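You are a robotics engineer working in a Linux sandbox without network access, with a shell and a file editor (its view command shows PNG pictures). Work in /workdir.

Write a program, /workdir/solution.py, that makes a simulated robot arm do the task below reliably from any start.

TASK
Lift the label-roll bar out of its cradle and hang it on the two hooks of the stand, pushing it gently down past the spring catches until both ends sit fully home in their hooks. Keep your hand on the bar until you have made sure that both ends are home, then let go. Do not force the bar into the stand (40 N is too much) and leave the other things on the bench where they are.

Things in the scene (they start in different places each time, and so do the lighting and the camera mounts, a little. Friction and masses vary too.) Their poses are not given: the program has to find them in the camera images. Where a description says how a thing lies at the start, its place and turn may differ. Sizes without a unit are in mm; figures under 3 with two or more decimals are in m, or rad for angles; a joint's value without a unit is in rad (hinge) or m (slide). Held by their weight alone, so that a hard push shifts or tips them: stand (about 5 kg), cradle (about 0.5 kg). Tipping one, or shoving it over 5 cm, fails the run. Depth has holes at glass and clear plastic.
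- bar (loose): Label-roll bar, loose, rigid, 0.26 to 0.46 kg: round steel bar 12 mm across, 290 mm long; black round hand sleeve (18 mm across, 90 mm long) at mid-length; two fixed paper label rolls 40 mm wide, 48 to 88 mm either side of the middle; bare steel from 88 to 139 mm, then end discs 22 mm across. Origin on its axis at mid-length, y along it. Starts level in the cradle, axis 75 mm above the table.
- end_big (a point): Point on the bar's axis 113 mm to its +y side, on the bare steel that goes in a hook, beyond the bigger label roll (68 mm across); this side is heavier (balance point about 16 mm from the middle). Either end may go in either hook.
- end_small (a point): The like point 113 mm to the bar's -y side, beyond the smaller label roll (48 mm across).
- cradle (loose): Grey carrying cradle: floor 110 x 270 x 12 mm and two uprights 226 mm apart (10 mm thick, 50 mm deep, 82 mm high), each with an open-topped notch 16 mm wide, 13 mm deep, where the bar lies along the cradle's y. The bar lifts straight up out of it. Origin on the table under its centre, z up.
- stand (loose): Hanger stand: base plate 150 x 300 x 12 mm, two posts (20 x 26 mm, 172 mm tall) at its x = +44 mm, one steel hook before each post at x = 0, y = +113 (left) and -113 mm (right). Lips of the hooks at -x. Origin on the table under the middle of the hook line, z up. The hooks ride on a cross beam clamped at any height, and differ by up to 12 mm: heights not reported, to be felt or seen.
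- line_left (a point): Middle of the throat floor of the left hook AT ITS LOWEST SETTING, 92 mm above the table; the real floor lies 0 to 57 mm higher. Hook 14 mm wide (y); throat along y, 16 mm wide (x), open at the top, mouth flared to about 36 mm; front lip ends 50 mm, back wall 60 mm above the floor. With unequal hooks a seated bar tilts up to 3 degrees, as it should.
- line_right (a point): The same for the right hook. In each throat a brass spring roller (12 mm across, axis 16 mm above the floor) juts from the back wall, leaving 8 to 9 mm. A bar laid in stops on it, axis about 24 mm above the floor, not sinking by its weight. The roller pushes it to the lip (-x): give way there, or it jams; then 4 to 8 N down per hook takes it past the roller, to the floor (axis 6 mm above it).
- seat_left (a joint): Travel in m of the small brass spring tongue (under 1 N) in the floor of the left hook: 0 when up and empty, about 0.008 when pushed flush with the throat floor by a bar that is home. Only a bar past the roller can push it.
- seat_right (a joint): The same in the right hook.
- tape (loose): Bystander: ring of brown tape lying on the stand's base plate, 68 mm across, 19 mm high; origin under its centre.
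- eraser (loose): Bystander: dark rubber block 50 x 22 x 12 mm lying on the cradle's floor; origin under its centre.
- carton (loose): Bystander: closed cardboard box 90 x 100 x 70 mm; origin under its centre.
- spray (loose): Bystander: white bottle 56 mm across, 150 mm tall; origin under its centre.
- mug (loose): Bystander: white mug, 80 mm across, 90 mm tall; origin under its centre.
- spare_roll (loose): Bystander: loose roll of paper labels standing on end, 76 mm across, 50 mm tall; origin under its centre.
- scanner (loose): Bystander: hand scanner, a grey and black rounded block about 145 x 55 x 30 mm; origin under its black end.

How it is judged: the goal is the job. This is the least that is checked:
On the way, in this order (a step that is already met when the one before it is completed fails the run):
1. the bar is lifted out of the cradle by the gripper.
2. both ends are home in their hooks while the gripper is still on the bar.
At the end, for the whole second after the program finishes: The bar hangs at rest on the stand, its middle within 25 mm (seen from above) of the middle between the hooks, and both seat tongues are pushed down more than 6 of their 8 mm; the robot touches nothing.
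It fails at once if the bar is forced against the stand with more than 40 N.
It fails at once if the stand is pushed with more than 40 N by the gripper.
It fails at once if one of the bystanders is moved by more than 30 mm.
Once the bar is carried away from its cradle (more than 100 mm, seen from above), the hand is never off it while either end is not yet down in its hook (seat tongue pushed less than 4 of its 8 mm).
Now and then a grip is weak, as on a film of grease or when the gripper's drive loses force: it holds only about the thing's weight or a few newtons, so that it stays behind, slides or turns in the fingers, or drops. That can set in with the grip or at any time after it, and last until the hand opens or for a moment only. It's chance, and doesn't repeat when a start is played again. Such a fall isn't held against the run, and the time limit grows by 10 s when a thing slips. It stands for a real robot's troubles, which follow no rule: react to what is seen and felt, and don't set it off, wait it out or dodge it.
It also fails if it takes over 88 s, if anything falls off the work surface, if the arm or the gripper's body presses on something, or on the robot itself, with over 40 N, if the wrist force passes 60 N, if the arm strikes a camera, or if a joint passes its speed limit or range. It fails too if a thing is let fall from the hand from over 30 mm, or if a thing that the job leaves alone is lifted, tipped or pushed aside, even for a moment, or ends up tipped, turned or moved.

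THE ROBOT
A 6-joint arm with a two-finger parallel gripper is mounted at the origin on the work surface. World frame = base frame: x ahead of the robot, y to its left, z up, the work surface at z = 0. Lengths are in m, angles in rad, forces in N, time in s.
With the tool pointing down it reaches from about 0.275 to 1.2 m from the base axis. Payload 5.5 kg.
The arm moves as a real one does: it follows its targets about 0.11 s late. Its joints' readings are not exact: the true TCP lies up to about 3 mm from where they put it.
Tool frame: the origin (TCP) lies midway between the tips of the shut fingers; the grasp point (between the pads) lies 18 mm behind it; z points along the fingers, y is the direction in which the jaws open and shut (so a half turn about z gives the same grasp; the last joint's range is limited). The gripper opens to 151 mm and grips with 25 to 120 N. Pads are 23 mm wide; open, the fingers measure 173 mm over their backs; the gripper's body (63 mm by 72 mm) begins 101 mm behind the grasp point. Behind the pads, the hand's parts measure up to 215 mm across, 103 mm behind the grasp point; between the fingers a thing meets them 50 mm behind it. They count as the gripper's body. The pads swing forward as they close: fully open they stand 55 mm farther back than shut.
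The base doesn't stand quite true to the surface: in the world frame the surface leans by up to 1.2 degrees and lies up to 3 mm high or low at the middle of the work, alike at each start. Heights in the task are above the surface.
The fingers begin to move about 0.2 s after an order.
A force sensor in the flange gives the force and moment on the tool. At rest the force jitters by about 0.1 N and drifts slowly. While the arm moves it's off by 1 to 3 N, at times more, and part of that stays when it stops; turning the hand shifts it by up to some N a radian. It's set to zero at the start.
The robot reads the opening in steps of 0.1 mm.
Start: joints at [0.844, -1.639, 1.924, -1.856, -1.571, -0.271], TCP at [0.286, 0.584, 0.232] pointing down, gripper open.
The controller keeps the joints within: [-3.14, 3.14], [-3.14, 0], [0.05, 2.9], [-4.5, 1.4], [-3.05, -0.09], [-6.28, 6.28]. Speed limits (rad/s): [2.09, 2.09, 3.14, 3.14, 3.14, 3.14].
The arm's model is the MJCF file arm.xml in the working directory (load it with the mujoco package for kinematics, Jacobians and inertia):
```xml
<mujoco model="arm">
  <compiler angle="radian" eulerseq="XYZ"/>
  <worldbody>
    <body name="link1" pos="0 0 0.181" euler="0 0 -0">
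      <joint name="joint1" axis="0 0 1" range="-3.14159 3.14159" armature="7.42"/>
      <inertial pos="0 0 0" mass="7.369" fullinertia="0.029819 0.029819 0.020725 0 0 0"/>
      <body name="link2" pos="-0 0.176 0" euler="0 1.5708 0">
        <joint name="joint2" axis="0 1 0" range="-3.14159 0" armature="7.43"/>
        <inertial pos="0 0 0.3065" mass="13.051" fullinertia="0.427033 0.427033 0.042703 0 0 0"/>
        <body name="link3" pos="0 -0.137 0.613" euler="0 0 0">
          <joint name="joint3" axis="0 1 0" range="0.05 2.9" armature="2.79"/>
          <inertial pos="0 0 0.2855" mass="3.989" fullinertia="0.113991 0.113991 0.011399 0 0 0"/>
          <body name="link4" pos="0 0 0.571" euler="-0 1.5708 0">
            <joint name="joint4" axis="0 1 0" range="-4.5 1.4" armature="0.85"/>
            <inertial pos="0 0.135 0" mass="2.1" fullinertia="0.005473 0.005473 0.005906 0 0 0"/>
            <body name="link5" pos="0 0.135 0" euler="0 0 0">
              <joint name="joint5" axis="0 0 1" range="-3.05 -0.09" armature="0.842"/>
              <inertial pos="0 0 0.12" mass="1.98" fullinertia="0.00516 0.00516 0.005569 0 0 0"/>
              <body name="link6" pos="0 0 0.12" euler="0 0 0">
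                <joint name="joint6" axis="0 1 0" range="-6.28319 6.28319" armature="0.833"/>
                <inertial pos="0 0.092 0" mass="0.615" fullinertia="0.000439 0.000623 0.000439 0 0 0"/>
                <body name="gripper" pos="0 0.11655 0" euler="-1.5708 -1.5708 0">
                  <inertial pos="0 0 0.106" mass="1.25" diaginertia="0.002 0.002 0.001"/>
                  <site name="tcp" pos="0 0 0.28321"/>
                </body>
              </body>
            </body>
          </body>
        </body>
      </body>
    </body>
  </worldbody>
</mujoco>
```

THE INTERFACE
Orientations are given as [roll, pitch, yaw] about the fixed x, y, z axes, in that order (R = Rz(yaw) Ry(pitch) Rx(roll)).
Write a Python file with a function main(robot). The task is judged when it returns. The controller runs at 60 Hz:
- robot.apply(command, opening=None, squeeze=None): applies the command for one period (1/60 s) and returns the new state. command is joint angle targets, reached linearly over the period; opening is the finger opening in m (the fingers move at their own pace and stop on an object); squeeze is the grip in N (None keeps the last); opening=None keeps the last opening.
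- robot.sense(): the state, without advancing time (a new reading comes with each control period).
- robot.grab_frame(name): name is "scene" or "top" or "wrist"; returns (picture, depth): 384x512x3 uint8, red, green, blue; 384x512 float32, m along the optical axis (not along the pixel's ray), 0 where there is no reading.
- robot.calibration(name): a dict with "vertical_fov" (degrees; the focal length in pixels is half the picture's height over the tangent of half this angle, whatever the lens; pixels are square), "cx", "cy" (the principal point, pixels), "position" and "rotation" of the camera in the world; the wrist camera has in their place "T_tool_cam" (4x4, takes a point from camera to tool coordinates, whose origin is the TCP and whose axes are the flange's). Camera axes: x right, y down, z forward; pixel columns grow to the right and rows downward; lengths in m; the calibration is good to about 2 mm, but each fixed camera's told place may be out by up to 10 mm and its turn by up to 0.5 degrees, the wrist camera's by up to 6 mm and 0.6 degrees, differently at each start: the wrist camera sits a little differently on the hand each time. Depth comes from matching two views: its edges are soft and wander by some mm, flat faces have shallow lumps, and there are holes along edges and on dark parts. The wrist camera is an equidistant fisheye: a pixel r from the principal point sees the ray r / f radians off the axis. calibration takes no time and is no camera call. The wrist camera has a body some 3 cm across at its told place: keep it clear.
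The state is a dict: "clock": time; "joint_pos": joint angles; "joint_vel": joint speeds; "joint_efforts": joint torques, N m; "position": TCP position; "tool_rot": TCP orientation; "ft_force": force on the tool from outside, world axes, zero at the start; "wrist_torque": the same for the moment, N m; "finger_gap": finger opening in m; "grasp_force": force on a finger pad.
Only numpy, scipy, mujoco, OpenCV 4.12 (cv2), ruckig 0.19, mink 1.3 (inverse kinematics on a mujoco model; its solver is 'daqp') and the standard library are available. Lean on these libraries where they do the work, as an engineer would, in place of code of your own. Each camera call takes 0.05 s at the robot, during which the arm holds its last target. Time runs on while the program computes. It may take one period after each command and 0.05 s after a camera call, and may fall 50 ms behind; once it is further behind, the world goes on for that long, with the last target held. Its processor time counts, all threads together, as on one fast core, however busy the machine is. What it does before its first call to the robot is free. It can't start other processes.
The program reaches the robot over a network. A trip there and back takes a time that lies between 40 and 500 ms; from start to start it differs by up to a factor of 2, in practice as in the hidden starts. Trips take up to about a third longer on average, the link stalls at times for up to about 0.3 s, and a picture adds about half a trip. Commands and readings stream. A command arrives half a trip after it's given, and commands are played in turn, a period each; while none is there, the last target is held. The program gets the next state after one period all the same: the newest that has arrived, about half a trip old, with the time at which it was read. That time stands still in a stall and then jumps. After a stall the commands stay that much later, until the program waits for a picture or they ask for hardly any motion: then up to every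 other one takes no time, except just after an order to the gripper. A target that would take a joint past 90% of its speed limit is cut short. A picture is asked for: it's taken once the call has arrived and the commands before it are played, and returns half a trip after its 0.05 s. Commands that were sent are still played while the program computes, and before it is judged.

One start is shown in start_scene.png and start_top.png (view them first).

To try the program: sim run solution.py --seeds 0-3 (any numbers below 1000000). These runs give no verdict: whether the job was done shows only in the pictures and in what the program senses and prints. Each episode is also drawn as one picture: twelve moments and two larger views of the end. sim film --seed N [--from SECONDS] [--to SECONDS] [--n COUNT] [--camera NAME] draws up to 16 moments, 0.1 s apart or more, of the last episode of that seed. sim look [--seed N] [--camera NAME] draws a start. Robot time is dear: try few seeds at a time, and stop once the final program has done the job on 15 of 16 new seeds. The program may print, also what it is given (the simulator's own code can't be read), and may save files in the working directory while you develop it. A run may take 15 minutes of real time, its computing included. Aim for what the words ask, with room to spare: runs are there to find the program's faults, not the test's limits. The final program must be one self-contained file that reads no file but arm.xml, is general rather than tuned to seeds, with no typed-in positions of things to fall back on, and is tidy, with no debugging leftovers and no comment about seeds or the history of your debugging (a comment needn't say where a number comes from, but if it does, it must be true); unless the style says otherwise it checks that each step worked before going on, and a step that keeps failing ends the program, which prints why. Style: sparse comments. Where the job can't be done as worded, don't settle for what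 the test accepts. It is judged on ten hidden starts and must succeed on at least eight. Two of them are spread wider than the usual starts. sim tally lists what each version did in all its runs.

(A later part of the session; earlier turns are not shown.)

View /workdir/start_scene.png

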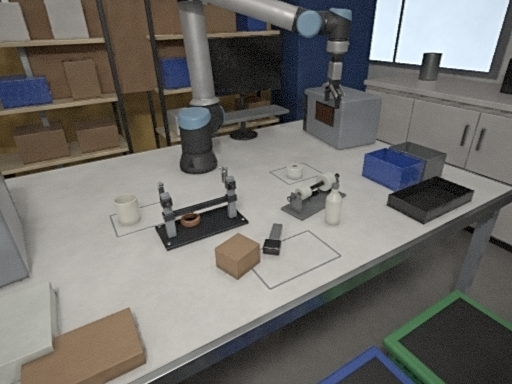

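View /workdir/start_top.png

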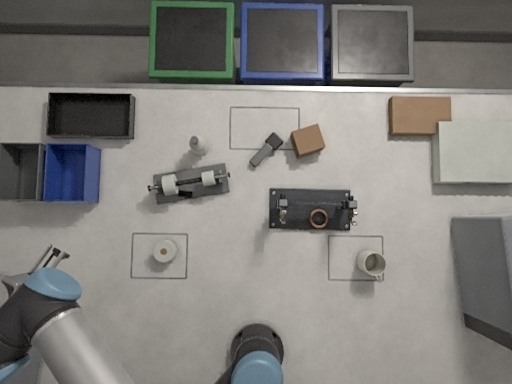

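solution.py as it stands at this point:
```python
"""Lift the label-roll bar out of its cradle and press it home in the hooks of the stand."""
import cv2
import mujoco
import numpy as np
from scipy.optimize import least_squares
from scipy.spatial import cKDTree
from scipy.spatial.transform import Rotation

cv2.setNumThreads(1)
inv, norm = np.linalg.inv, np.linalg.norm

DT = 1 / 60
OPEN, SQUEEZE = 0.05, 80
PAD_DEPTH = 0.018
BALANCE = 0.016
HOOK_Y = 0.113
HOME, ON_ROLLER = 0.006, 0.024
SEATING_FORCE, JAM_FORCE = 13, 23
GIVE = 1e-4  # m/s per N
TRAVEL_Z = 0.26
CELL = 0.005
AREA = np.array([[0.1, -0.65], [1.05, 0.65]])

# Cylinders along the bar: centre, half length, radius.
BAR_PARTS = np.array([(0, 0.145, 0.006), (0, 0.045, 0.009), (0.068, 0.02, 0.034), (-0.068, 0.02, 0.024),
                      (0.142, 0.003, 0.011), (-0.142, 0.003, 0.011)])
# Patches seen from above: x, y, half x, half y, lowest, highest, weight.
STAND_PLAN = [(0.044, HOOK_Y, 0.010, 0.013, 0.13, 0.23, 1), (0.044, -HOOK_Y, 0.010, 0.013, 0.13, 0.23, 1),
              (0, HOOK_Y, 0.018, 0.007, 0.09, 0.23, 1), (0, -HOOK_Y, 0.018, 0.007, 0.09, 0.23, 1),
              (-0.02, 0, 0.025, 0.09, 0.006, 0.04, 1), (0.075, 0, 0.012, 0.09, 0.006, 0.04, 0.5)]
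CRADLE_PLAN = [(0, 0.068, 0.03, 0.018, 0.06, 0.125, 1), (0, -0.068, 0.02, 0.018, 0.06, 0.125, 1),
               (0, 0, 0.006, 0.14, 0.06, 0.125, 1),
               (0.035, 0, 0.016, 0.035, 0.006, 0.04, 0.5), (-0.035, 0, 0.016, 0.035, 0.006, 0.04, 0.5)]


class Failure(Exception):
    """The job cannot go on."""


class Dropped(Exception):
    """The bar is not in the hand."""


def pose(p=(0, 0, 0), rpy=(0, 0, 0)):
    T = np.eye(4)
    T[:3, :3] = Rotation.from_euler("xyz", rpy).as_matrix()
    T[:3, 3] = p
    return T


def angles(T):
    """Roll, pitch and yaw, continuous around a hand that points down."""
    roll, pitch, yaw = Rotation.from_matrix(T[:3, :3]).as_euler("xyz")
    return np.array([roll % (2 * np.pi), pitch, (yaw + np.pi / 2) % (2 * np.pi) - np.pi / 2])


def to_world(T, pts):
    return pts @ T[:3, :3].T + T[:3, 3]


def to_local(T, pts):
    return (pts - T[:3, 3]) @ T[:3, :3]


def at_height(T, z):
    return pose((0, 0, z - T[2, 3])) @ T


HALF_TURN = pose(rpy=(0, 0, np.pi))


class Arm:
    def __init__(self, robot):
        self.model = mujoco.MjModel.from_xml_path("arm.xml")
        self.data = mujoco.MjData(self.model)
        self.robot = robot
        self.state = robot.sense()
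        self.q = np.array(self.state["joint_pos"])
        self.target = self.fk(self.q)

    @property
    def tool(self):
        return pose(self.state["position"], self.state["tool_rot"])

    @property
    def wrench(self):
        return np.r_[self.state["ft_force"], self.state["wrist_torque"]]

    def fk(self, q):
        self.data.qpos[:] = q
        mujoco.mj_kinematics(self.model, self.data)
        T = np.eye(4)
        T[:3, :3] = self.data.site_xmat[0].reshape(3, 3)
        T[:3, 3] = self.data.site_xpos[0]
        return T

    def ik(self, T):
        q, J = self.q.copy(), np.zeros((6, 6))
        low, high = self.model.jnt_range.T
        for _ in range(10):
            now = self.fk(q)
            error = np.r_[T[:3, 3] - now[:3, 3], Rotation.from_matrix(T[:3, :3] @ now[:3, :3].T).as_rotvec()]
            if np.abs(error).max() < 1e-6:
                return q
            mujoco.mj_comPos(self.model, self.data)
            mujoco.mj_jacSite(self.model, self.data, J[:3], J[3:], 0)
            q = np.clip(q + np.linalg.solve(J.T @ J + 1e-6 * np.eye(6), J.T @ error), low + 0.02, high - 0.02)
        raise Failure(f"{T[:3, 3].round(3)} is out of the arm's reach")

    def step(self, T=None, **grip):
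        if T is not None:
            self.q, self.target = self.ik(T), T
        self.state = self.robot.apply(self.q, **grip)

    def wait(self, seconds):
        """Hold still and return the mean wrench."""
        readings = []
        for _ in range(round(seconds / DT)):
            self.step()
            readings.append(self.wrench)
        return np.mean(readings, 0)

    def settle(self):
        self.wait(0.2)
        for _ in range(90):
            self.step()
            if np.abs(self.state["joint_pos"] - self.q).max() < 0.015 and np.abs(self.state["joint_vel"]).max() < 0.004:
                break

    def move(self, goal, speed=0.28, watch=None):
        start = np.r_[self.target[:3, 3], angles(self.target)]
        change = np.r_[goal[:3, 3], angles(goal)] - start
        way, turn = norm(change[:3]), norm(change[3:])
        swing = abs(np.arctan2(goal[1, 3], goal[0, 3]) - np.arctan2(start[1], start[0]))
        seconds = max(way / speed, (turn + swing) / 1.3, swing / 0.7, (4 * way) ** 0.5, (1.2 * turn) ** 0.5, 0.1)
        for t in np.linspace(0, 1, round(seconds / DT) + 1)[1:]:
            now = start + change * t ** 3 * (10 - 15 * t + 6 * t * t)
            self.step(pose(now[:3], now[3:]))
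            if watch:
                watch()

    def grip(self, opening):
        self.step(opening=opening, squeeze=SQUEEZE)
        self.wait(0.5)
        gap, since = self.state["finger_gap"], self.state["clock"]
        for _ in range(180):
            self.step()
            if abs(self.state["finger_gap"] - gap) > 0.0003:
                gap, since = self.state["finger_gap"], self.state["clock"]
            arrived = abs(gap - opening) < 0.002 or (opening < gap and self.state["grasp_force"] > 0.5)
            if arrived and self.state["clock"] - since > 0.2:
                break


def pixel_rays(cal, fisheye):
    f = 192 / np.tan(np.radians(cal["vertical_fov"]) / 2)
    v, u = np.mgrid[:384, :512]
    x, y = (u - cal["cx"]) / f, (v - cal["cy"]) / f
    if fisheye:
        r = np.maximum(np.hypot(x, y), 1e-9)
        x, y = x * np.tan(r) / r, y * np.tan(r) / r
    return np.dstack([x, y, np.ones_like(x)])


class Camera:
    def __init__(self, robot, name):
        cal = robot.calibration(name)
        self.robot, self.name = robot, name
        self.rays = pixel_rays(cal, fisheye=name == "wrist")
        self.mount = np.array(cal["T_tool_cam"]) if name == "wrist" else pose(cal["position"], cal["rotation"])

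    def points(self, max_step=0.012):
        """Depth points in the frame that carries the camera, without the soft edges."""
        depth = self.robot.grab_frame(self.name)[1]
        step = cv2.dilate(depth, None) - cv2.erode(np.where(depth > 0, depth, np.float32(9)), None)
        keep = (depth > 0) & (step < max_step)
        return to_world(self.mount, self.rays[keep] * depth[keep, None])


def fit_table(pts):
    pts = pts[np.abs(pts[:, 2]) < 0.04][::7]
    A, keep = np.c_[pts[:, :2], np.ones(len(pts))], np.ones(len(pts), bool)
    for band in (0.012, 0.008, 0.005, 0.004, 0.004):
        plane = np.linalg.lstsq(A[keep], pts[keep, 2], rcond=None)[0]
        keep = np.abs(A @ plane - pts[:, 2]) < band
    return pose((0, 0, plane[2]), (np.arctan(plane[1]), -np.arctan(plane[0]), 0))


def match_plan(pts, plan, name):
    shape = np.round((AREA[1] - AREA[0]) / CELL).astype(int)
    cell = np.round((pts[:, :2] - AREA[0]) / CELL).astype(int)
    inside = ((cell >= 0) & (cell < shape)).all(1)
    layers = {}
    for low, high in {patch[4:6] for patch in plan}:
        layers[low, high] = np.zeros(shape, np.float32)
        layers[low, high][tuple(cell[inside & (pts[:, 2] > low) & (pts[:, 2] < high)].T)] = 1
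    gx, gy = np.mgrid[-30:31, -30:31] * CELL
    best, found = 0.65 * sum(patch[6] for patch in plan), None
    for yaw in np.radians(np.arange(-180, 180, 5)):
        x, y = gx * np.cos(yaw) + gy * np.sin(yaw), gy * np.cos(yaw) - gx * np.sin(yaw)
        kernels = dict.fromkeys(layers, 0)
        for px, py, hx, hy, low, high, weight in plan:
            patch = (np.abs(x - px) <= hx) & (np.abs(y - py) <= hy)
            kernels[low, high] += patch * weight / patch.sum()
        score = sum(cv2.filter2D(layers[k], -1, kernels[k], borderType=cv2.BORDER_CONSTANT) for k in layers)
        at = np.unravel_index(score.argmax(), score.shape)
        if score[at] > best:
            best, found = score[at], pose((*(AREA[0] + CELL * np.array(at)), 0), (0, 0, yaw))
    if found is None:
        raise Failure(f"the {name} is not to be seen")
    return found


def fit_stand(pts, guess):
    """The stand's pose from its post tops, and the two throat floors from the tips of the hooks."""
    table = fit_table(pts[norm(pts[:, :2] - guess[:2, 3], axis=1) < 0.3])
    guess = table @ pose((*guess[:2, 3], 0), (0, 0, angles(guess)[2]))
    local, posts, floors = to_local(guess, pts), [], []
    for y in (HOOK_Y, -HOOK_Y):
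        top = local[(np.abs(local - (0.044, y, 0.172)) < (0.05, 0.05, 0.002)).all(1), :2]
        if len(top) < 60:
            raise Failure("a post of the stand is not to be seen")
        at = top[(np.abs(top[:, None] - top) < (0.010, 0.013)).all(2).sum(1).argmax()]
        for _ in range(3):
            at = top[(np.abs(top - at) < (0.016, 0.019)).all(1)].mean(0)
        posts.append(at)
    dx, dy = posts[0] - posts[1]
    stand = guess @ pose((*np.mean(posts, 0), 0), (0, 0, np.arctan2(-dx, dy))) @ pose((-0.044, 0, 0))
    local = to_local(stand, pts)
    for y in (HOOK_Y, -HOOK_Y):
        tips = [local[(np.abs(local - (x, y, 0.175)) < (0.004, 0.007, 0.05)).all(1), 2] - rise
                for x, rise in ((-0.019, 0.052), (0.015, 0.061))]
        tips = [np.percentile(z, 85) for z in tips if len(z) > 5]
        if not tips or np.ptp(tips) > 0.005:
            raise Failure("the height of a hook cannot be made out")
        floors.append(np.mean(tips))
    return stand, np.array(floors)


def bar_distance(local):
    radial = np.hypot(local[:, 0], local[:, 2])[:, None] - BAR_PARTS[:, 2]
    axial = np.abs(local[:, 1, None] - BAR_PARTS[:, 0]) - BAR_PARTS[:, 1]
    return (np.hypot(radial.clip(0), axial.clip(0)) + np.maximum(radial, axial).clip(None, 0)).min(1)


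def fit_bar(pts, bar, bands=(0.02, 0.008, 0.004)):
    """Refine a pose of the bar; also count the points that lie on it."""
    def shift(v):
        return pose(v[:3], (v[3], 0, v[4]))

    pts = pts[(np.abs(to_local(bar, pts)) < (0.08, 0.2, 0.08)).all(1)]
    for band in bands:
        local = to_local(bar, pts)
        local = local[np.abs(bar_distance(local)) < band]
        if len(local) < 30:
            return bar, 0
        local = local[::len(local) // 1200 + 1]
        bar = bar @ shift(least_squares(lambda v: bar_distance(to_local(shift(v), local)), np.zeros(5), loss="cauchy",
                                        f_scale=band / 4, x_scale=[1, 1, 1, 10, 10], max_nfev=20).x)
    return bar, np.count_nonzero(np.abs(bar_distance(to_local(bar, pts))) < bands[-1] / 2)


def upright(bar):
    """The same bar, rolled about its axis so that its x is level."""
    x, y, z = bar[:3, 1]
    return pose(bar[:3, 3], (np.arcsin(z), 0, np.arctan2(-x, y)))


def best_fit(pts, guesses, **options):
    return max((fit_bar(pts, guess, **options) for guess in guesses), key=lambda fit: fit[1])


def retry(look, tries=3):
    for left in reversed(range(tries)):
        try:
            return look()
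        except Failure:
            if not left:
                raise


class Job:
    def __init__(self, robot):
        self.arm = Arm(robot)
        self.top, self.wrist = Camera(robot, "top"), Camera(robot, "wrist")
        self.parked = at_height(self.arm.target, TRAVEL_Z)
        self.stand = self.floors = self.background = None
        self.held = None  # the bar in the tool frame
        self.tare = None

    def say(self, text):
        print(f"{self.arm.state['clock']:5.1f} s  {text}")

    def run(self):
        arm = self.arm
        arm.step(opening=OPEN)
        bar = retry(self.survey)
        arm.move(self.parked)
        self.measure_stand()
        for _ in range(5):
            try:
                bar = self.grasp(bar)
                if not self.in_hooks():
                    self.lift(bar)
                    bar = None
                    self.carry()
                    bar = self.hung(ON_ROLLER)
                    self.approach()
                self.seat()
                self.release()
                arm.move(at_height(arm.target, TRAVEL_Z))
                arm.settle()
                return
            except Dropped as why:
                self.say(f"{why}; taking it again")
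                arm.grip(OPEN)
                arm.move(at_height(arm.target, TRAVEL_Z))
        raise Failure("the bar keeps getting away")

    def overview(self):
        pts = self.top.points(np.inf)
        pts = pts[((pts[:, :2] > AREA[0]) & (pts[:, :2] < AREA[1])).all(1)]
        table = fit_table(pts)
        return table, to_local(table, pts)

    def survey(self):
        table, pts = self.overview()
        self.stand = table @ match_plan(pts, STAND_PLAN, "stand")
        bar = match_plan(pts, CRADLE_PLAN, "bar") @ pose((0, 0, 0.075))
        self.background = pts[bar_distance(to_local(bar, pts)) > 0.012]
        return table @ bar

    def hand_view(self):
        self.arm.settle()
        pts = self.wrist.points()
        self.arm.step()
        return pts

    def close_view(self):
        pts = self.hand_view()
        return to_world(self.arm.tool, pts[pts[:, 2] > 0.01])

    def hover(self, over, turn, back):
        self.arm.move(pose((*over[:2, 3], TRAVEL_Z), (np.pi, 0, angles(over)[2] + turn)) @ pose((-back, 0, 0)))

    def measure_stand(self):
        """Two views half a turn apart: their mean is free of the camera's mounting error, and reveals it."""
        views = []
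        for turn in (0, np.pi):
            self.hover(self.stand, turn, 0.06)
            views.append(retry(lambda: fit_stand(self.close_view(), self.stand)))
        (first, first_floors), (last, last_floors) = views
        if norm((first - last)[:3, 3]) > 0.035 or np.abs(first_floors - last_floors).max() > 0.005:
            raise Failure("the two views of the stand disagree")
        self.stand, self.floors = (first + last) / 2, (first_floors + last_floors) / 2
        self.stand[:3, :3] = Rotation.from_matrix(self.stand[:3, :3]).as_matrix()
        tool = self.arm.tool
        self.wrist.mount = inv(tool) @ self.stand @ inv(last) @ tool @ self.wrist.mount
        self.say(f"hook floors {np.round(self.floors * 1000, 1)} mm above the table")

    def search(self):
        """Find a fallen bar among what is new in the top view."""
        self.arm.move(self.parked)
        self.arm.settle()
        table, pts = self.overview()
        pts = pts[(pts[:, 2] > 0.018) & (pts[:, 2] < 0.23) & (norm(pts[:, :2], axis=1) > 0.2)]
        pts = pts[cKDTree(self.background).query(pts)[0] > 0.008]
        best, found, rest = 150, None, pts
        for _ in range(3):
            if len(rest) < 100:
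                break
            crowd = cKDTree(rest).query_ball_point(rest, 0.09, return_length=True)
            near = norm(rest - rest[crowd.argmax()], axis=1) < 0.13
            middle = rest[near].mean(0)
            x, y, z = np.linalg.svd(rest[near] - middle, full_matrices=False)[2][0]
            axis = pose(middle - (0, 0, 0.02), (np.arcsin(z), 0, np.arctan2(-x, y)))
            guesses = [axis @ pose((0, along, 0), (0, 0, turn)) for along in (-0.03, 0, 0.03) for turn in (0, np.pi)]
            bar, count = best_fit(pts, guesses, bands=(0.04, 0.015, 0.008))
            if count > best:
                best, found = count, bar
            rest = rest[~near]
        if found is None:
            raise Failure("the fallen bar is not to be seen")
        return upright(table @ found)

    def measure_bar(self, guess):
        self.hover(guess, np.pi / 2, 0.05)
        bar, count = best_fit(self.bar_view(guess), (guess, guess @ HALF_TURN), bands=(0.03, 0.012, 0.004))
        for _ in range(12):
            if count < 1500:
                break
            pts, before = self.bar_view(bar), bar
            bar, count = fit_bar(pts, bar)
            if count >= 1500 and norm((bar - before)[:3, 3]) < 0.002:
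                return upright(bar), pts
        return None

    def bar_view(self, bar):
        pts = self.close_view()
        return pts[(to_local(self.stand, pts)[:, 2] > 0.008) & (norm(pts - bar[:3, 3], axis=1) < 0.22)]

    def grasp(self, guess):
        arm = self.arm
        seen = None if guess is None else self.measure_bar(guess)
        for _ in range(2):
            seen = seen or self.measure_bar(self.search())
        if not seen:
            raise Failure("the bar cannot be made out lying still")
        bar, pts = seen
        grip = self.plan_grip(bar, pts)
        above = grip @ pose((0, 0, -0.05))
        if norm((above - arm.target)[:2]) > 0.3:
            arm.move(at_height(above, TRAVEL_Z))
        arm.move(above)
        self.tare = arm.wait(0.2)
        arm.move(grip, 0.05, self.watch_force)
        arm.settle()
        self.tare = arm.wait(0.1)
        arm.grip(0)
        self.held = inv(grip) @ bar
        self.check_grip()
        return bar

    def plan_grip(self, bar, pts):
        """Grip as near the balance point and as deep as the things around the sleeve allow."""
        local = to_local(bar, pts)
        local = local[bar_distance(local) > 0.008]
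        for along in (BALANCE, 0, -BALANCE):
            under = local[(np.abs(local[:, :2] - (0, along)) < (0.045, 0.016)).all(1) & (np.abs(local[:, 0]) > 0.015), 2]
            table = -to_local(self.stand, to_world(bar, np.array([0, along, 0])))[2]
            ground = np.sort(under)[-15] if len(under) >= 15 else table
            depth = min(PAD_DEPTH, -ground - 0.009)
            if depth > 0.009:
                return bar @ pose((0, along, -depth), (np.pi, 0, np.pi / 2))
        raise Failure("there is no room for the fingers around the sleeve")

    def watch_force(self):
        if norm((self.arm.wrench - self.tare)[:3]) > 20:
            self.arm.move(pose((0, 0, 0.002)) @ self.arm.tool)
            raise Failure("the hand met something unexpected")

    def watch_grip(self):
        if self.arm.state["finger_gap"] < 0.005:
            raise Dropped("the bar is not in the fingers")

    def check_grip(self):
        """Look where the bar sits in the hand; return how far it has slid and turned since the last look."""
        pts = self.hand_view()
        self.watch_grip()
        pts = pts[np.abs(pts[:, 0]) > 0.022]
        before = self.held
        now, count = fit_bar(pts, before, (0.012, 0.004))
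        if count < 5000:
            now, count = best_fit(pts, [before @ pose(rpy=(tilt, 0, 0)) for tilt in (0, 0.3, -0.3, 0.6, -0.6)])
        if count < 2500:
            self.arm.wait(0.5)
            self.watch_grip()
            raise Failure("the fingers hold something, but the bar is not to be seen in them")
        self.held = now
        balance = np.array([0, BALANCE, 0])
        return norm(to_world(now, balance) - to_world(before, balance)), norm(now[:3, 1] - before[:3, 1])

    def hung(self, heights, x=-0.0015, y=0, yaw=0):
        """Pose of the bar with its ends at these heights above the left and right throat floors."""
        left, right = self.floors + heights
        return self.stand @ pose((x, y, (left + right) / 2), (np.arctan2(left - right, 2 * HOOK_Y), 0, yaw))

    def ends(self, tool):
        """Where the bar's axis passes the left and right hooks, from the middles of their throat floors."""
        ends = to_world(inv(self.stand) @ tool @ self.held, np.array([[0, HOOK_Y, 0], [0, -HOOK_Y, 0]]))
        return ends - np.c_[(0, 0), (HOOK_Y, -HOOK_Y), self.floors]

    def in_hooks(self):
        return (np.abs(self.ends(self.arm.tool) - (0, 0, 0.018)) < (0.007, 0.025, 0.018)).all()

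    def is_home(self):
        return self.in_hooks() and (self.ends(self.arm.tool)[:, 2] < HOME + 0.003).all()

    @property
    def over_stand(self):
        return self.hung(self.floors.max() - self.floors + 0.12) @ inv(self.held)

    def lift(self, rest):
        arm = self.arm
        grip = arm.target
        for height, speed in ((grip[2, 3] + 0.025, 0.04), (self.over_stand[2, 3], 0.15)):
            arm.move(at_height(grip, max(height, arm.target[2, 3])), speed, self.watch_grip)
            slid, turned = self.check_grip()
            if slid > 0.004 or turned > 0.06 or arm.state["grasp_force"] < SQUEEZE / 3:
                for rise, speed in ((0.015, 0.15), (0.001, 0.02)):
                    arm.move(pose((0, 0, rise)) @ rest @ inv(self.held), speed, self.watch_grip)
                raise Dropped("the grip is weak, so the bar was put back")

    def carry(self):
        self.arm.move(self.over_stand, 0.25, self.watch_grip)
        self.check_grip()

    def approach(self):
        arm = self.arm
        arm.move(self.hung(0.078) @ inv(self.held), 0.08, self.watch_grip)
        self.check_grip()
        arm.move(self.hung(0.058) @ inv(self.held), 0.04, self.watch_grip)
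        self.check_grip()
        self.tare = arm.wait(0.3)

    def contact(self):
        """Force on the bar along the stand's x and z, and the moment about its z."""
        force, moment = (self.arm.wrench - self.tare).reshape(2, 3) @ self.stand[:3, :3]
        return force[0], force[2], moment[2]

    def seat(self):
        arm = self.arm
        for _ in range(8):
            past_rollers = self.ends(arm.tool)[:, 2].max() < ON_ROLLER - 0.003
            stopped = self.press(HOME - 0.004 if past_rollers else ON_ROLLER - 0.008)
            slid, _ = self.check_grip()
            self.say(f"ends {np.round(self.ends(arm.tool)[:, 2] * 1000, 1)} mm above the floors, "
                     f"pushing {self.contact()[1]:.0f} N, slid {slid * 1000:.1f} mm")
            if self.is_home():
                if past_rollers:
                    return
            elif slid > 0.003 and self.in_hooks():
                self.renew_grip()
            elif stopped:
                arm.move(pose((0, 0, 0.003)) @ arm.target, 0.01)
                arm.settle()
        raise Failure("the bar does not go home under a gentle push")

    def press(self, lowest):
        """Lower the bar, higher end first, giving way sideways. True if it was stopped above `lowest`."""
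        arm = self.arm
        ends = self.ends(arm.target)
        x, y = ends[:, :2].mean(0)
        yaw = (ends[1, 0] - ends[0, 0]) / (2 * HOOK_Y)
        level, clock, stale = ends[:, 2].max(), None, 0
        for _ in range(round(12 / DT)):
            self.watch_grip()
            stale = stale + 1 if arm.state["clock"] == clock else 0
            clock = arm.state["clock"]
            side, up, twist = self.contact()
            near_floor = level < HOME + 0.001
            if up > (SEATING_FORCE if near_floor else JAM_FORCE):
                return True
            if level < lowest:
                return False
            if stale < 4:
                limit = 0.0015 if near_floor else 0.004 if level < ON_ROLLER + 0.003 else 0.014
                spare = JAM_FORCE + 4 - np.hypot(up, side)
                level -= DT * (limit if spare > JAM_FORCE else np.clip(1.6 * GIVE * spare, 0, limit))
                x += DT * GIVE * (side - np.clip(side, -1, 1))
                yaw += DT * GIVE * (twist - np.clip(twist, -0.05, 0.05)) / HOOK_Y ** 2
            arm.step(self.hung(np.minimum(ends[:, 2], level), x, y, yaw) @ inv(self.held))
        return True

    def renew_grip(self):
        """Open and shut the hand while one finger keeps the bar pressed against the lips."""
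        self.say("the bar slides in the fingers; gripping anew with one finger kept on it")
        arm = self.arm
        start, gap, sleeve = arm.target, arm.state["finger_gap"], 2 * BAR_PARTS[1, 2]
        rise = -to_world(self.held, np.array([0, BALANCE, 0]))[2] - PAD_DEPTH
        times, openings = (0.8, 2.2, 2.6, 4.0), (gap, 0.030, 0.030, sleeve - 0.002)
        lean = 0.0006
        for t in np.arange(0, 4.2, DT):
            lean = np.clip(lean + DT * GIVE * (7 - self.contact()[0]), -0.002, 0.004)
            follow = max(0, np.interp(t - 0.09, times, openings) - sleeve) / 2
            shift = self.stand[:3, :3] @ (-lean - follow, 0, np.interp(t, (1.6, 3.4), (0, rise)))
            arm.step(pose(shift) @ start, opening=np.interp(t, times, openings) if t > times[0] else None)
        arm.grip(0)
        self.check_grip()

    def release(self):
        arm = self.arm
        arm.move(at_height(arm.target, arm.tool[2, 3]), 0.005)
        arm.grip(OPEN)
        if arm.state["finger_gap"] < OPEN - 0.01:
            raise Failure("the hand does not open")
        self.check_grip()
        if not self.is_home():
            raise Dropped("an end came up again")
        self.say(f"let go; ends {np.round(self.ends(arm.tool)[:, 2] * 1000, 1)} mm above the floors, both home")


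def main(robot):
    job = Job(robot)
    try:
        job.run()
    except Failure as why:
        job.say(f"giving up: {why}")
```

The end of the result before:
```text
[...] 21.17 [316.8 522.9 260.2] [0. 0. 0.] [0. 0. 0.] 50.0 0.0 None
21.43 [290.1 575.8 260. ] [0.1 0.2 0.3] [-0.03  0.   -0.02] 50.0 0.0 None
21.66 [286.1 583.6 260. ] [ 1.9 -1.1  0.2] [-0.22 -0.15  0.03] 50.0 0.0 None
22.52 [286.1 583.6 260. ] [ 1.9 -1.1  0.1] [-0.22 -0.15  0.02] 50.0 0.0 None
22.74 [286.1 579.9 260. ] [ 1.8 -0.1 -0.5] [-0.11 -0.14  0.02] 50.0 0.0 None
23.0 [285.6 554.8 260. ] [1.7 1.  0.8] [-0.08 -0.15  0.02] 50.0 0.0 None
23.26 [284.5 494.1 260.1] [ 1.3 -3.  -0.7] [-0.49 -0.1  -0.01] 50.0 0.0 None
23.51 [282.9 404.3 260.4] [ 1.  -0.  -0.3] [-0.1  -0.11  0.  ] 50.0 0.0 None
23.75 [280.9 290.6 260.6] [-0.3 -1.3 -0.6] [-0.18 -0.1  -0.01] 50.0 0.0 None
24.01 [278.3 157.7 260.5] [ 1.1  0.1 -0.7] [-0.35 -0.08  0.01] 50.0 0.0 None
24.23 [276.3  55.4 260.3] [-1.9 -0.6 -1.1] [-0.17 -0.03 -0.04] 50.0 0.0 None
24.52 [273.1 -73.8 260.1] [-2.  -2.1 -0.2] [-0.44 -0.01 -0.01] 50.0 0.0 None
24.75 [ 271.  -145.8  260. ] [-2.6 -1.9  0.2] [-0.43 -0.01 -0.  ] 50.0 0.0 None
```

```bash
cd /workdir; python3 - <<'E'
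s=open('solution.py').read()
def rep(a,b):
    global s
    assert s.count(a)==1,a
    s=s.replace(a,b)
a=s.index('    def move(self'); b=s.index('            if watch:')
s=s[:a]+'''    def move(self, goal, speed=0.28, watch=None):
        """Move along an arc about the base."""
        start = cylindrical(self.target)
        change = cylindrical(goal) - start
        way, swing, turn = norm((goal - self.target)[:3, 3]), abs(change[1]), norm(change[3:])
        seconds = max(way / speed, (turn + swing) / 1.3, swing / 0.7, (4 * way) ** 0.5, (1.2 * turn) ** 0.5, 0.1)
        for t in np.linspace(0, 1, round(seconds / DT) + 1)[1:]:
            radius, bearing, z, *rpy = start + change * t ** 3 * (10 - 15 * t + 6 * t * t)
            self.step(pose((radius * np.cos(bearing), radius * np.sin(bearing), z), rpy))
'''+s[b:]
rep('''def to_world(''','''def cylindrical(T):
    x, y, z = T[:3, 3]
    return np.r_[np.hypot(x, y), np.arctan2(y, x), z, angles(T)]


def to_world(''')
rep('''    def grip(self, opening):
        self.step(opening=opening, squeeze=SQUEEZE)
        self.wait(0.5)
''','''    def shut(self):
        """Close gently, backing off by what the pads swing forward as they squeeze."""
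        start, first = self.target, min(self.state["finger_gap"], SLEEVE + 0.004)
        for t in np.arange(0, 1.1, DT):
            self.step(start @ pose((0, 0, np.interp(t, (0.6, 1.0), (0, -0.0007)))), squeeze=SQUEEZE,
                      opening=np.interp(t, (0.25, 1.0), (first, 0.01)))
        self.grip(0)

    def grip(self, opening):
        self.step(opening=opening)
        self.wait(0.3)
''')
rep('''        self.tare = arm.wait(0.1)
        arm.grip(0)
''','''        self.tare = arm.wait(0.1)
        arm.shut()
''')
rep('''        arm.grip(0)
        self.check_grip()
''','''        arm.shut()
        self.check_grip()
''')
rep('''        start, gap, sleeve = arm.target, arm.state["finger_gap"], 2 * BAR_PARTS[1, 2]
''','''        start, gap = arm.target, arm.state["finger_gap"]
''')
rep("sleeve - 0.002)","SLEEVE - 0.001)"); rep("- sleeve) / 2","- SLEEVE) / 2")
rep("np.arange(0, 4.2, DT)","np.arange(0, 4.6, DT)")
rep("BALANCE = 0.016\n","BALANCE, SLEEVE = 0.016, 0.018\n")
rep("0.65 * sum","0.55 * sum")
rep('''        self.arm.move(pose((*over[:2, 3], TRAVEL_Z), (np.pi, 0, angles(over)[2] + turn)) @ pose((-back, 0, 0)))
''','''        view = pose((*over[:2, 3], TRAVEL_Z), (np.pi, 0, angles(over)[2] + turn)) @ pose((-back, 0, 0))
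        view[:2, 3] *= max(1, 0.29 / norm(view[:2, 3]))
        self.arm.move(view)
''')
rep('''        above = grip @ pose((0, 0, -0.05))
        if norm((above - arm.target)[:2]) > 0.3:
''','''        if norm(grip[:2, 3]) < 0.24:
            raise Failure("the bar lies too near the arm's base")
        above = grip @ pose((0, 0, -0.05))
        if abs(angles(above)[2] - angles(arm.target)[2]) > 0.2:
''')
rep("self.stand = self.floors = self.background = None","self.stand = self.floors = self.cradle = self.background = None")
rep('''        return table @ bar

''','''        self.cradle = bar[:2, 3]
        return table @ bar

''')
rep('''            if slid > 0.004 or turned > 0.06 or arm.state["grasp_force"] < SQUEEZE / 3:
                for rise, speed in ((0.015, 0.15), (0.001, 0.02)):
                    arm.move(pose((0, 0, rise)) @ rest @ inv(self.held), speed, self.watch_grip)
''','''            weak = slid > 0.004 or turned > 0.06 or arm.state["grasp_force"] < SQUEEZE / 3
            if weak and norm(rest[:2, 3] - self.cradle) < 0.07:
                arm.move(pose((0, 0, 0.015)) @ rest @ inv(self.held), 0.1, self.watch_grip)
                self.check_grip()
                arm.move(pose((0, 0, 0.001)) @ rest @ inv(self.held), 0.02, self.watch_grip)
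''')
rep('''        for _ in range(8):
            past_rollers = self.ends(arm.tool)[:, 2].max() < ON_ROLLER - 0.003
            stopped = self.press(HOME - 0.004 if past_rollers else ON_ROLLER - 0.008)
''','''        for _ in range(10):
            # Short strokes, so that a sliding bar is noticed before it leaves the pads.
            lowest = np.clip(self.ends(arm.tool)[:, 2].max(), HOME + 0.004, ON_ROLLER) - 0.008
            stopped = self.press(lowest)
''')
rep("if past_rollers:","if stopped or lowest < HOME - 0.002:")
open('solution.py','w').write(s)
E
. dev/t.sh; t lift 0 0.03 40 8; t approach 60 0.03 25 9; t carry 95 0.03 25 10; t lift 150 0.03 25 11
```

```text
seed 8: ran (47.84 s, 0.96 s of it while the program computed)
  peaks (forces smoothed over 0.04 s; joint_speed as a share of its limit): {'wrist_N': 13.24, 'joint_speed': 0.76}
  printed:
      6.8 s  hook floors [136.3 125.5] mm above the table
    FAULT 14.6083
     15.9 s  the bar is not in the fingers; taking it again
     38.4 s  ends [14.7 17.6] mm above the floors, pushing 2 N, slid 0.1 mm
     41.1 s  ends [9.7 8.5] mm above the floors, pushing -2 N, slid 0.1 mm
     43.8 s  ends [5.9 6. ] mm above the floors, pushing 16 N, slid 0.1 mm
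     45.3 s  let go; ends [6.2 6.6] mm above the floors, both home
    /workdir/dev/log_512055.pkl
seed 8 drawn, picture: /workdir/pics/film_17_8.png
1 run
seed 9: ran (35.82 s, 0.97 s of it while the program computed)
  peaks (forces smoothed over 0.04 s; joint_speed as a share of its limit): {'wrist_N': 16.73, 'joint_speed': 0.77}
  printed:
      8.0 s  hook floors [128.7 120.4] mm above the table
    FAULT 21.825
     22.9 s  the bar is not in the fingers; taking it again
     31.8 s  ends [5.6 4.7] mm above the floors, pushing 17 N, slid 0.2 mm
     33.3 s  let go; ends [5.9 5.3] mm above the floors, both home
    /workdir/dev/log_493149.pkl
seed 9 drawn, picture: /workdir/pics/film_18_9.png
1 run
seed 10: ran (38.75 s, 1.34 s of it while the program computed)
  peaks (forces smoothed over 0.04 s; joint_speed as a share of its limit): {'wrist_N': 17.17, 'joint_speed': 0.75}
  printed:
      6.9 s  hook floors [130.8 128.5] mm above the table
    FAULT 19.4833
     20.7 s  the bar is not in the fingers; taking it again
     34.5 s  ends [5.6 5.7] mm above the floors, pushing 17 N, slid 0.2 mm
     36.1 s  let go; ends [6.  5.8] mm above the floors, both home
    /workdir/dev/log_517396.pkl
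seed 10 drawn, picture: /workdir/pics/film_19_10.png
1 run
seed 11: ran (27.7 s, 1.49 s of it while the program computed)
  peaks (forces smoothed over 0.04 s; joint_speed as a share of its limit): {'wrist_N': 6.45, 'joint_speed': 0.76}
  printed:
      6.8 s  hook floors [105.  106.5] mm above the table
    FAULT 16.8833
     17.8 s  the bar is not in the fingers; taking it again
     26.2 s  giving up: there is no room for the fingers around the sleeve
    /workdir/dev/log_485076.pkl
seed 11 drawn, picture: /workdir/pics/film_20_11.png
1 run
```

View /workdir/pics/film_20_11.png

```bash
cd /workdir; cat > dev/replay.py <<'E'
import sys,pickle,numpy as np
sys.path.insert(0,'/workdir'); import solution as S
np.set_printoptions(suppress=True,linewidth=200,precision=4)
log,fr,cal=pickle.load(open(sys.argv[1],'rb'))
class R:
    i=0;j=0
    def sense(s): return log[0][2]
    def calibration(s,n): return cal[n]
    def apply(s,q,**k): s.i+=1; return log[s.i-1][2]
    def grab_frame(s,n): s.j+=1; s.i=fr[s.j-1][1]; return fr[s.j-1][2]
bf=S.best_fit
def b(*a,**k):
    r=bf(*a,**k); print('best',r[0][:3,3],r[0][:3,1],r[1]); return r
S.best_fit=b
pg=S.Job.plan_grip
def p(self,bar,pts):
    print(bar); l=S.to_local(bar,pts); l=l[S.bar_distance(l)>.008]
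    for y in np.arange(-.032,.033,.008): print([int(np.max(l[(abs(l[:,:2]-(x,y))<.004).all(1),2],initial=-.099)*1e3) for x in np.arange(-.048,.049,.008)])
    return pg(self,bar,pts)
S.Job.plan_grip=p
S.main(R())
E
python3 dev/replay.py dev/log_485076.pkl
```

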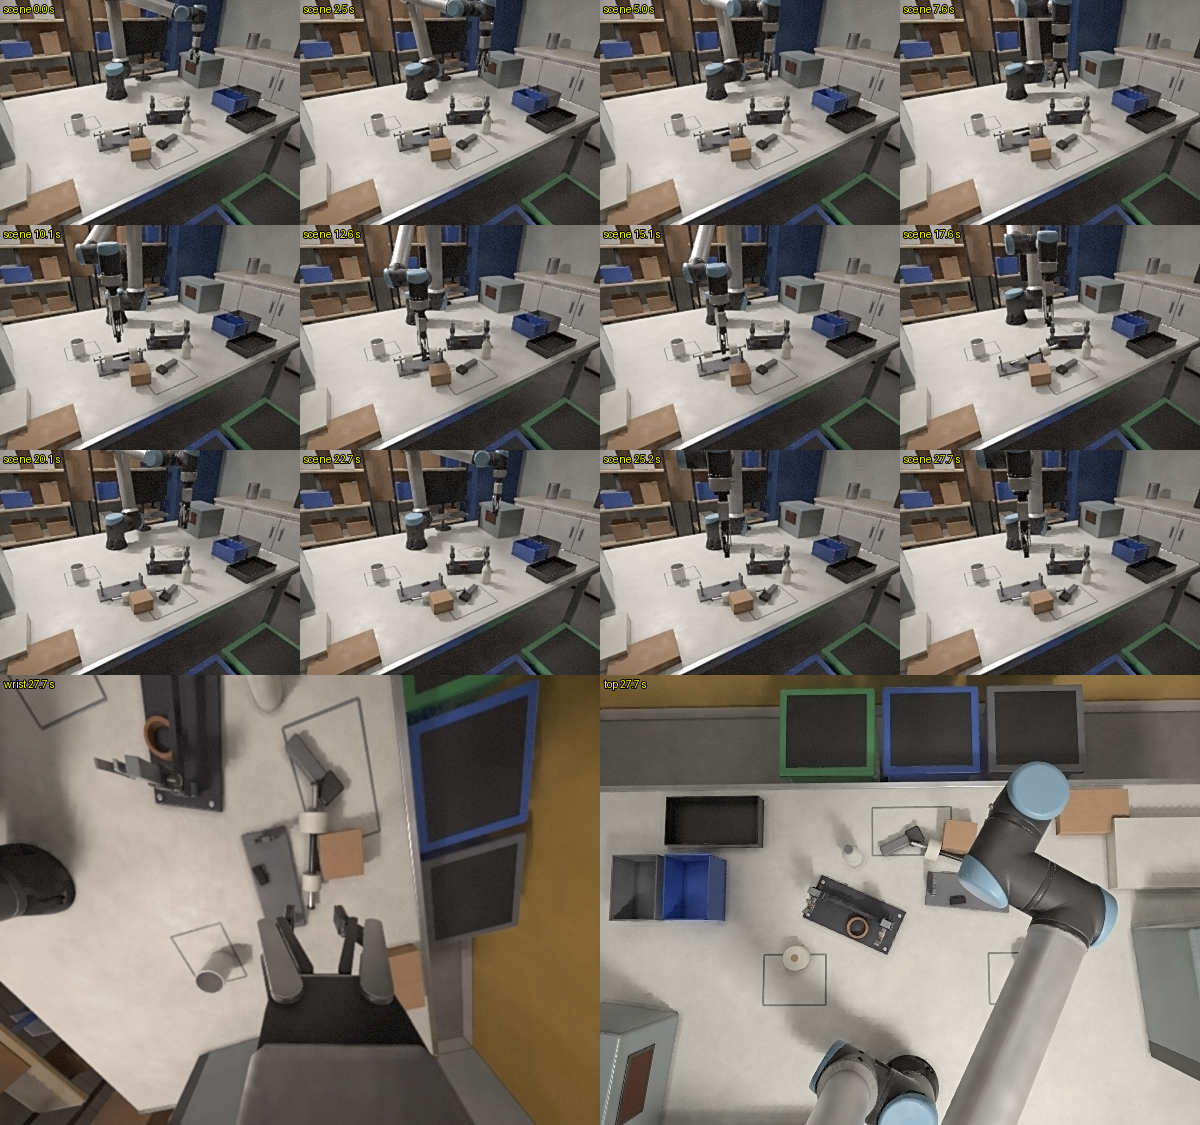

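```text
  6.8 s  hook floors [105.  106.5] mm above the table
best [ 0.6081 -0.2044  0.0762] [ 0.156   0.9877 -0.0071] 3187
[[ 0.9877  0.1561  0.0012  0.608 ]
 [-0.1561  0.9877  0.0077 -0.2041]
 [ 0.     -0.0078  1.      0.0762]
 [ 0.      0.      0.      1.    ]]
[-60, -60, -60, -60, -61, -61, -99, -99, -62, -61, -61, -61, -61]
[-61, -60, -61, -61, -61, -61, -99, -99, -61, -61, -61, -62, -61]
[-60, -61, -61, -60, -61, -61, -99, -99, -54, -61, -61, -62, -61]
[-61, -59, -60, -60, -60, -61, -99, -99, -56, -60, -60, -60, -61]
[-60, -58, -60, -60, -60, -60, -99, -99, -60, -60, -61, -60, -61]
[-60, -50, -49, -52, -52, -56, -99, -99, -56, -60, -62, -61, -62]
[-61, -50, -49, -49, -50, -61, -99, -99, -60, -61, -60, -61, -61]
[-60, -49, -47, -48, -58, -61, -99, -99, -62, -61, -61, -61, -61]
[-51, -48, -48, -49, -58, -53, -99, -99, -61, -60, -61, -61, -60]
 17.8 s  the bar is not in the fingers; taking it again
best [ 0.7105 -0.1493  0.0293] [0.3097 0.9478 0.0758] 419
best [ 0.7962 -0.0442  0.0297] [ 0.1369 -0.9559  0.2599] 93
best [0.6334 0.2357 0.0317] [-0.5335  0.7449  0.4006] 23
best [ 0.7192 -0.1525  0.0304] [0.3269 0.9425 0.0689] 2521
[[ 0.9488  0.3152 -0.021   0.7202]
 [-0.3159  0.9467 -0.0631 -0.1518]
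 [ 0.      0.0665  0.9978  0.0308]
 [ 0.      0.      0.      1.    ]]
[-13, -99, -99, -99, -99, -99, -99, -99, -99, 43, 43, 43, 43]
[-17, -99, -99, -99, -99, -99, -99, -99, -99, 43, 43, 42, 42]
[-99, -99, -99, -99, -99, -99, -99, -99, 39, 42, 42, 42, 42]
[-99, -99, -99, -99, -99, -99, -99, -99, 41, 41, 43, 42, 42]
[-99, -99, -99, -99, -99, -99, -99, -99, 40, 41, 42, 41, 41]
[-99, -99, -99, -99, -99, -99, -99, -99, 40, 40, 40, 40, 41]
[-99, -99, -99, -99, -99, -99, -99, -99, 41, 40, 39, 40, 40]
[-99, -99, -99, -99, -99, -99, -99, -99, 39, 40, 39, 39, 38]
[-99, -99, -99, -99, -99, -99, -99, -99, 38, 39, 39, 39, 38]
 26.2 s  giving up: there is no room for the fingers around the sleeve
```

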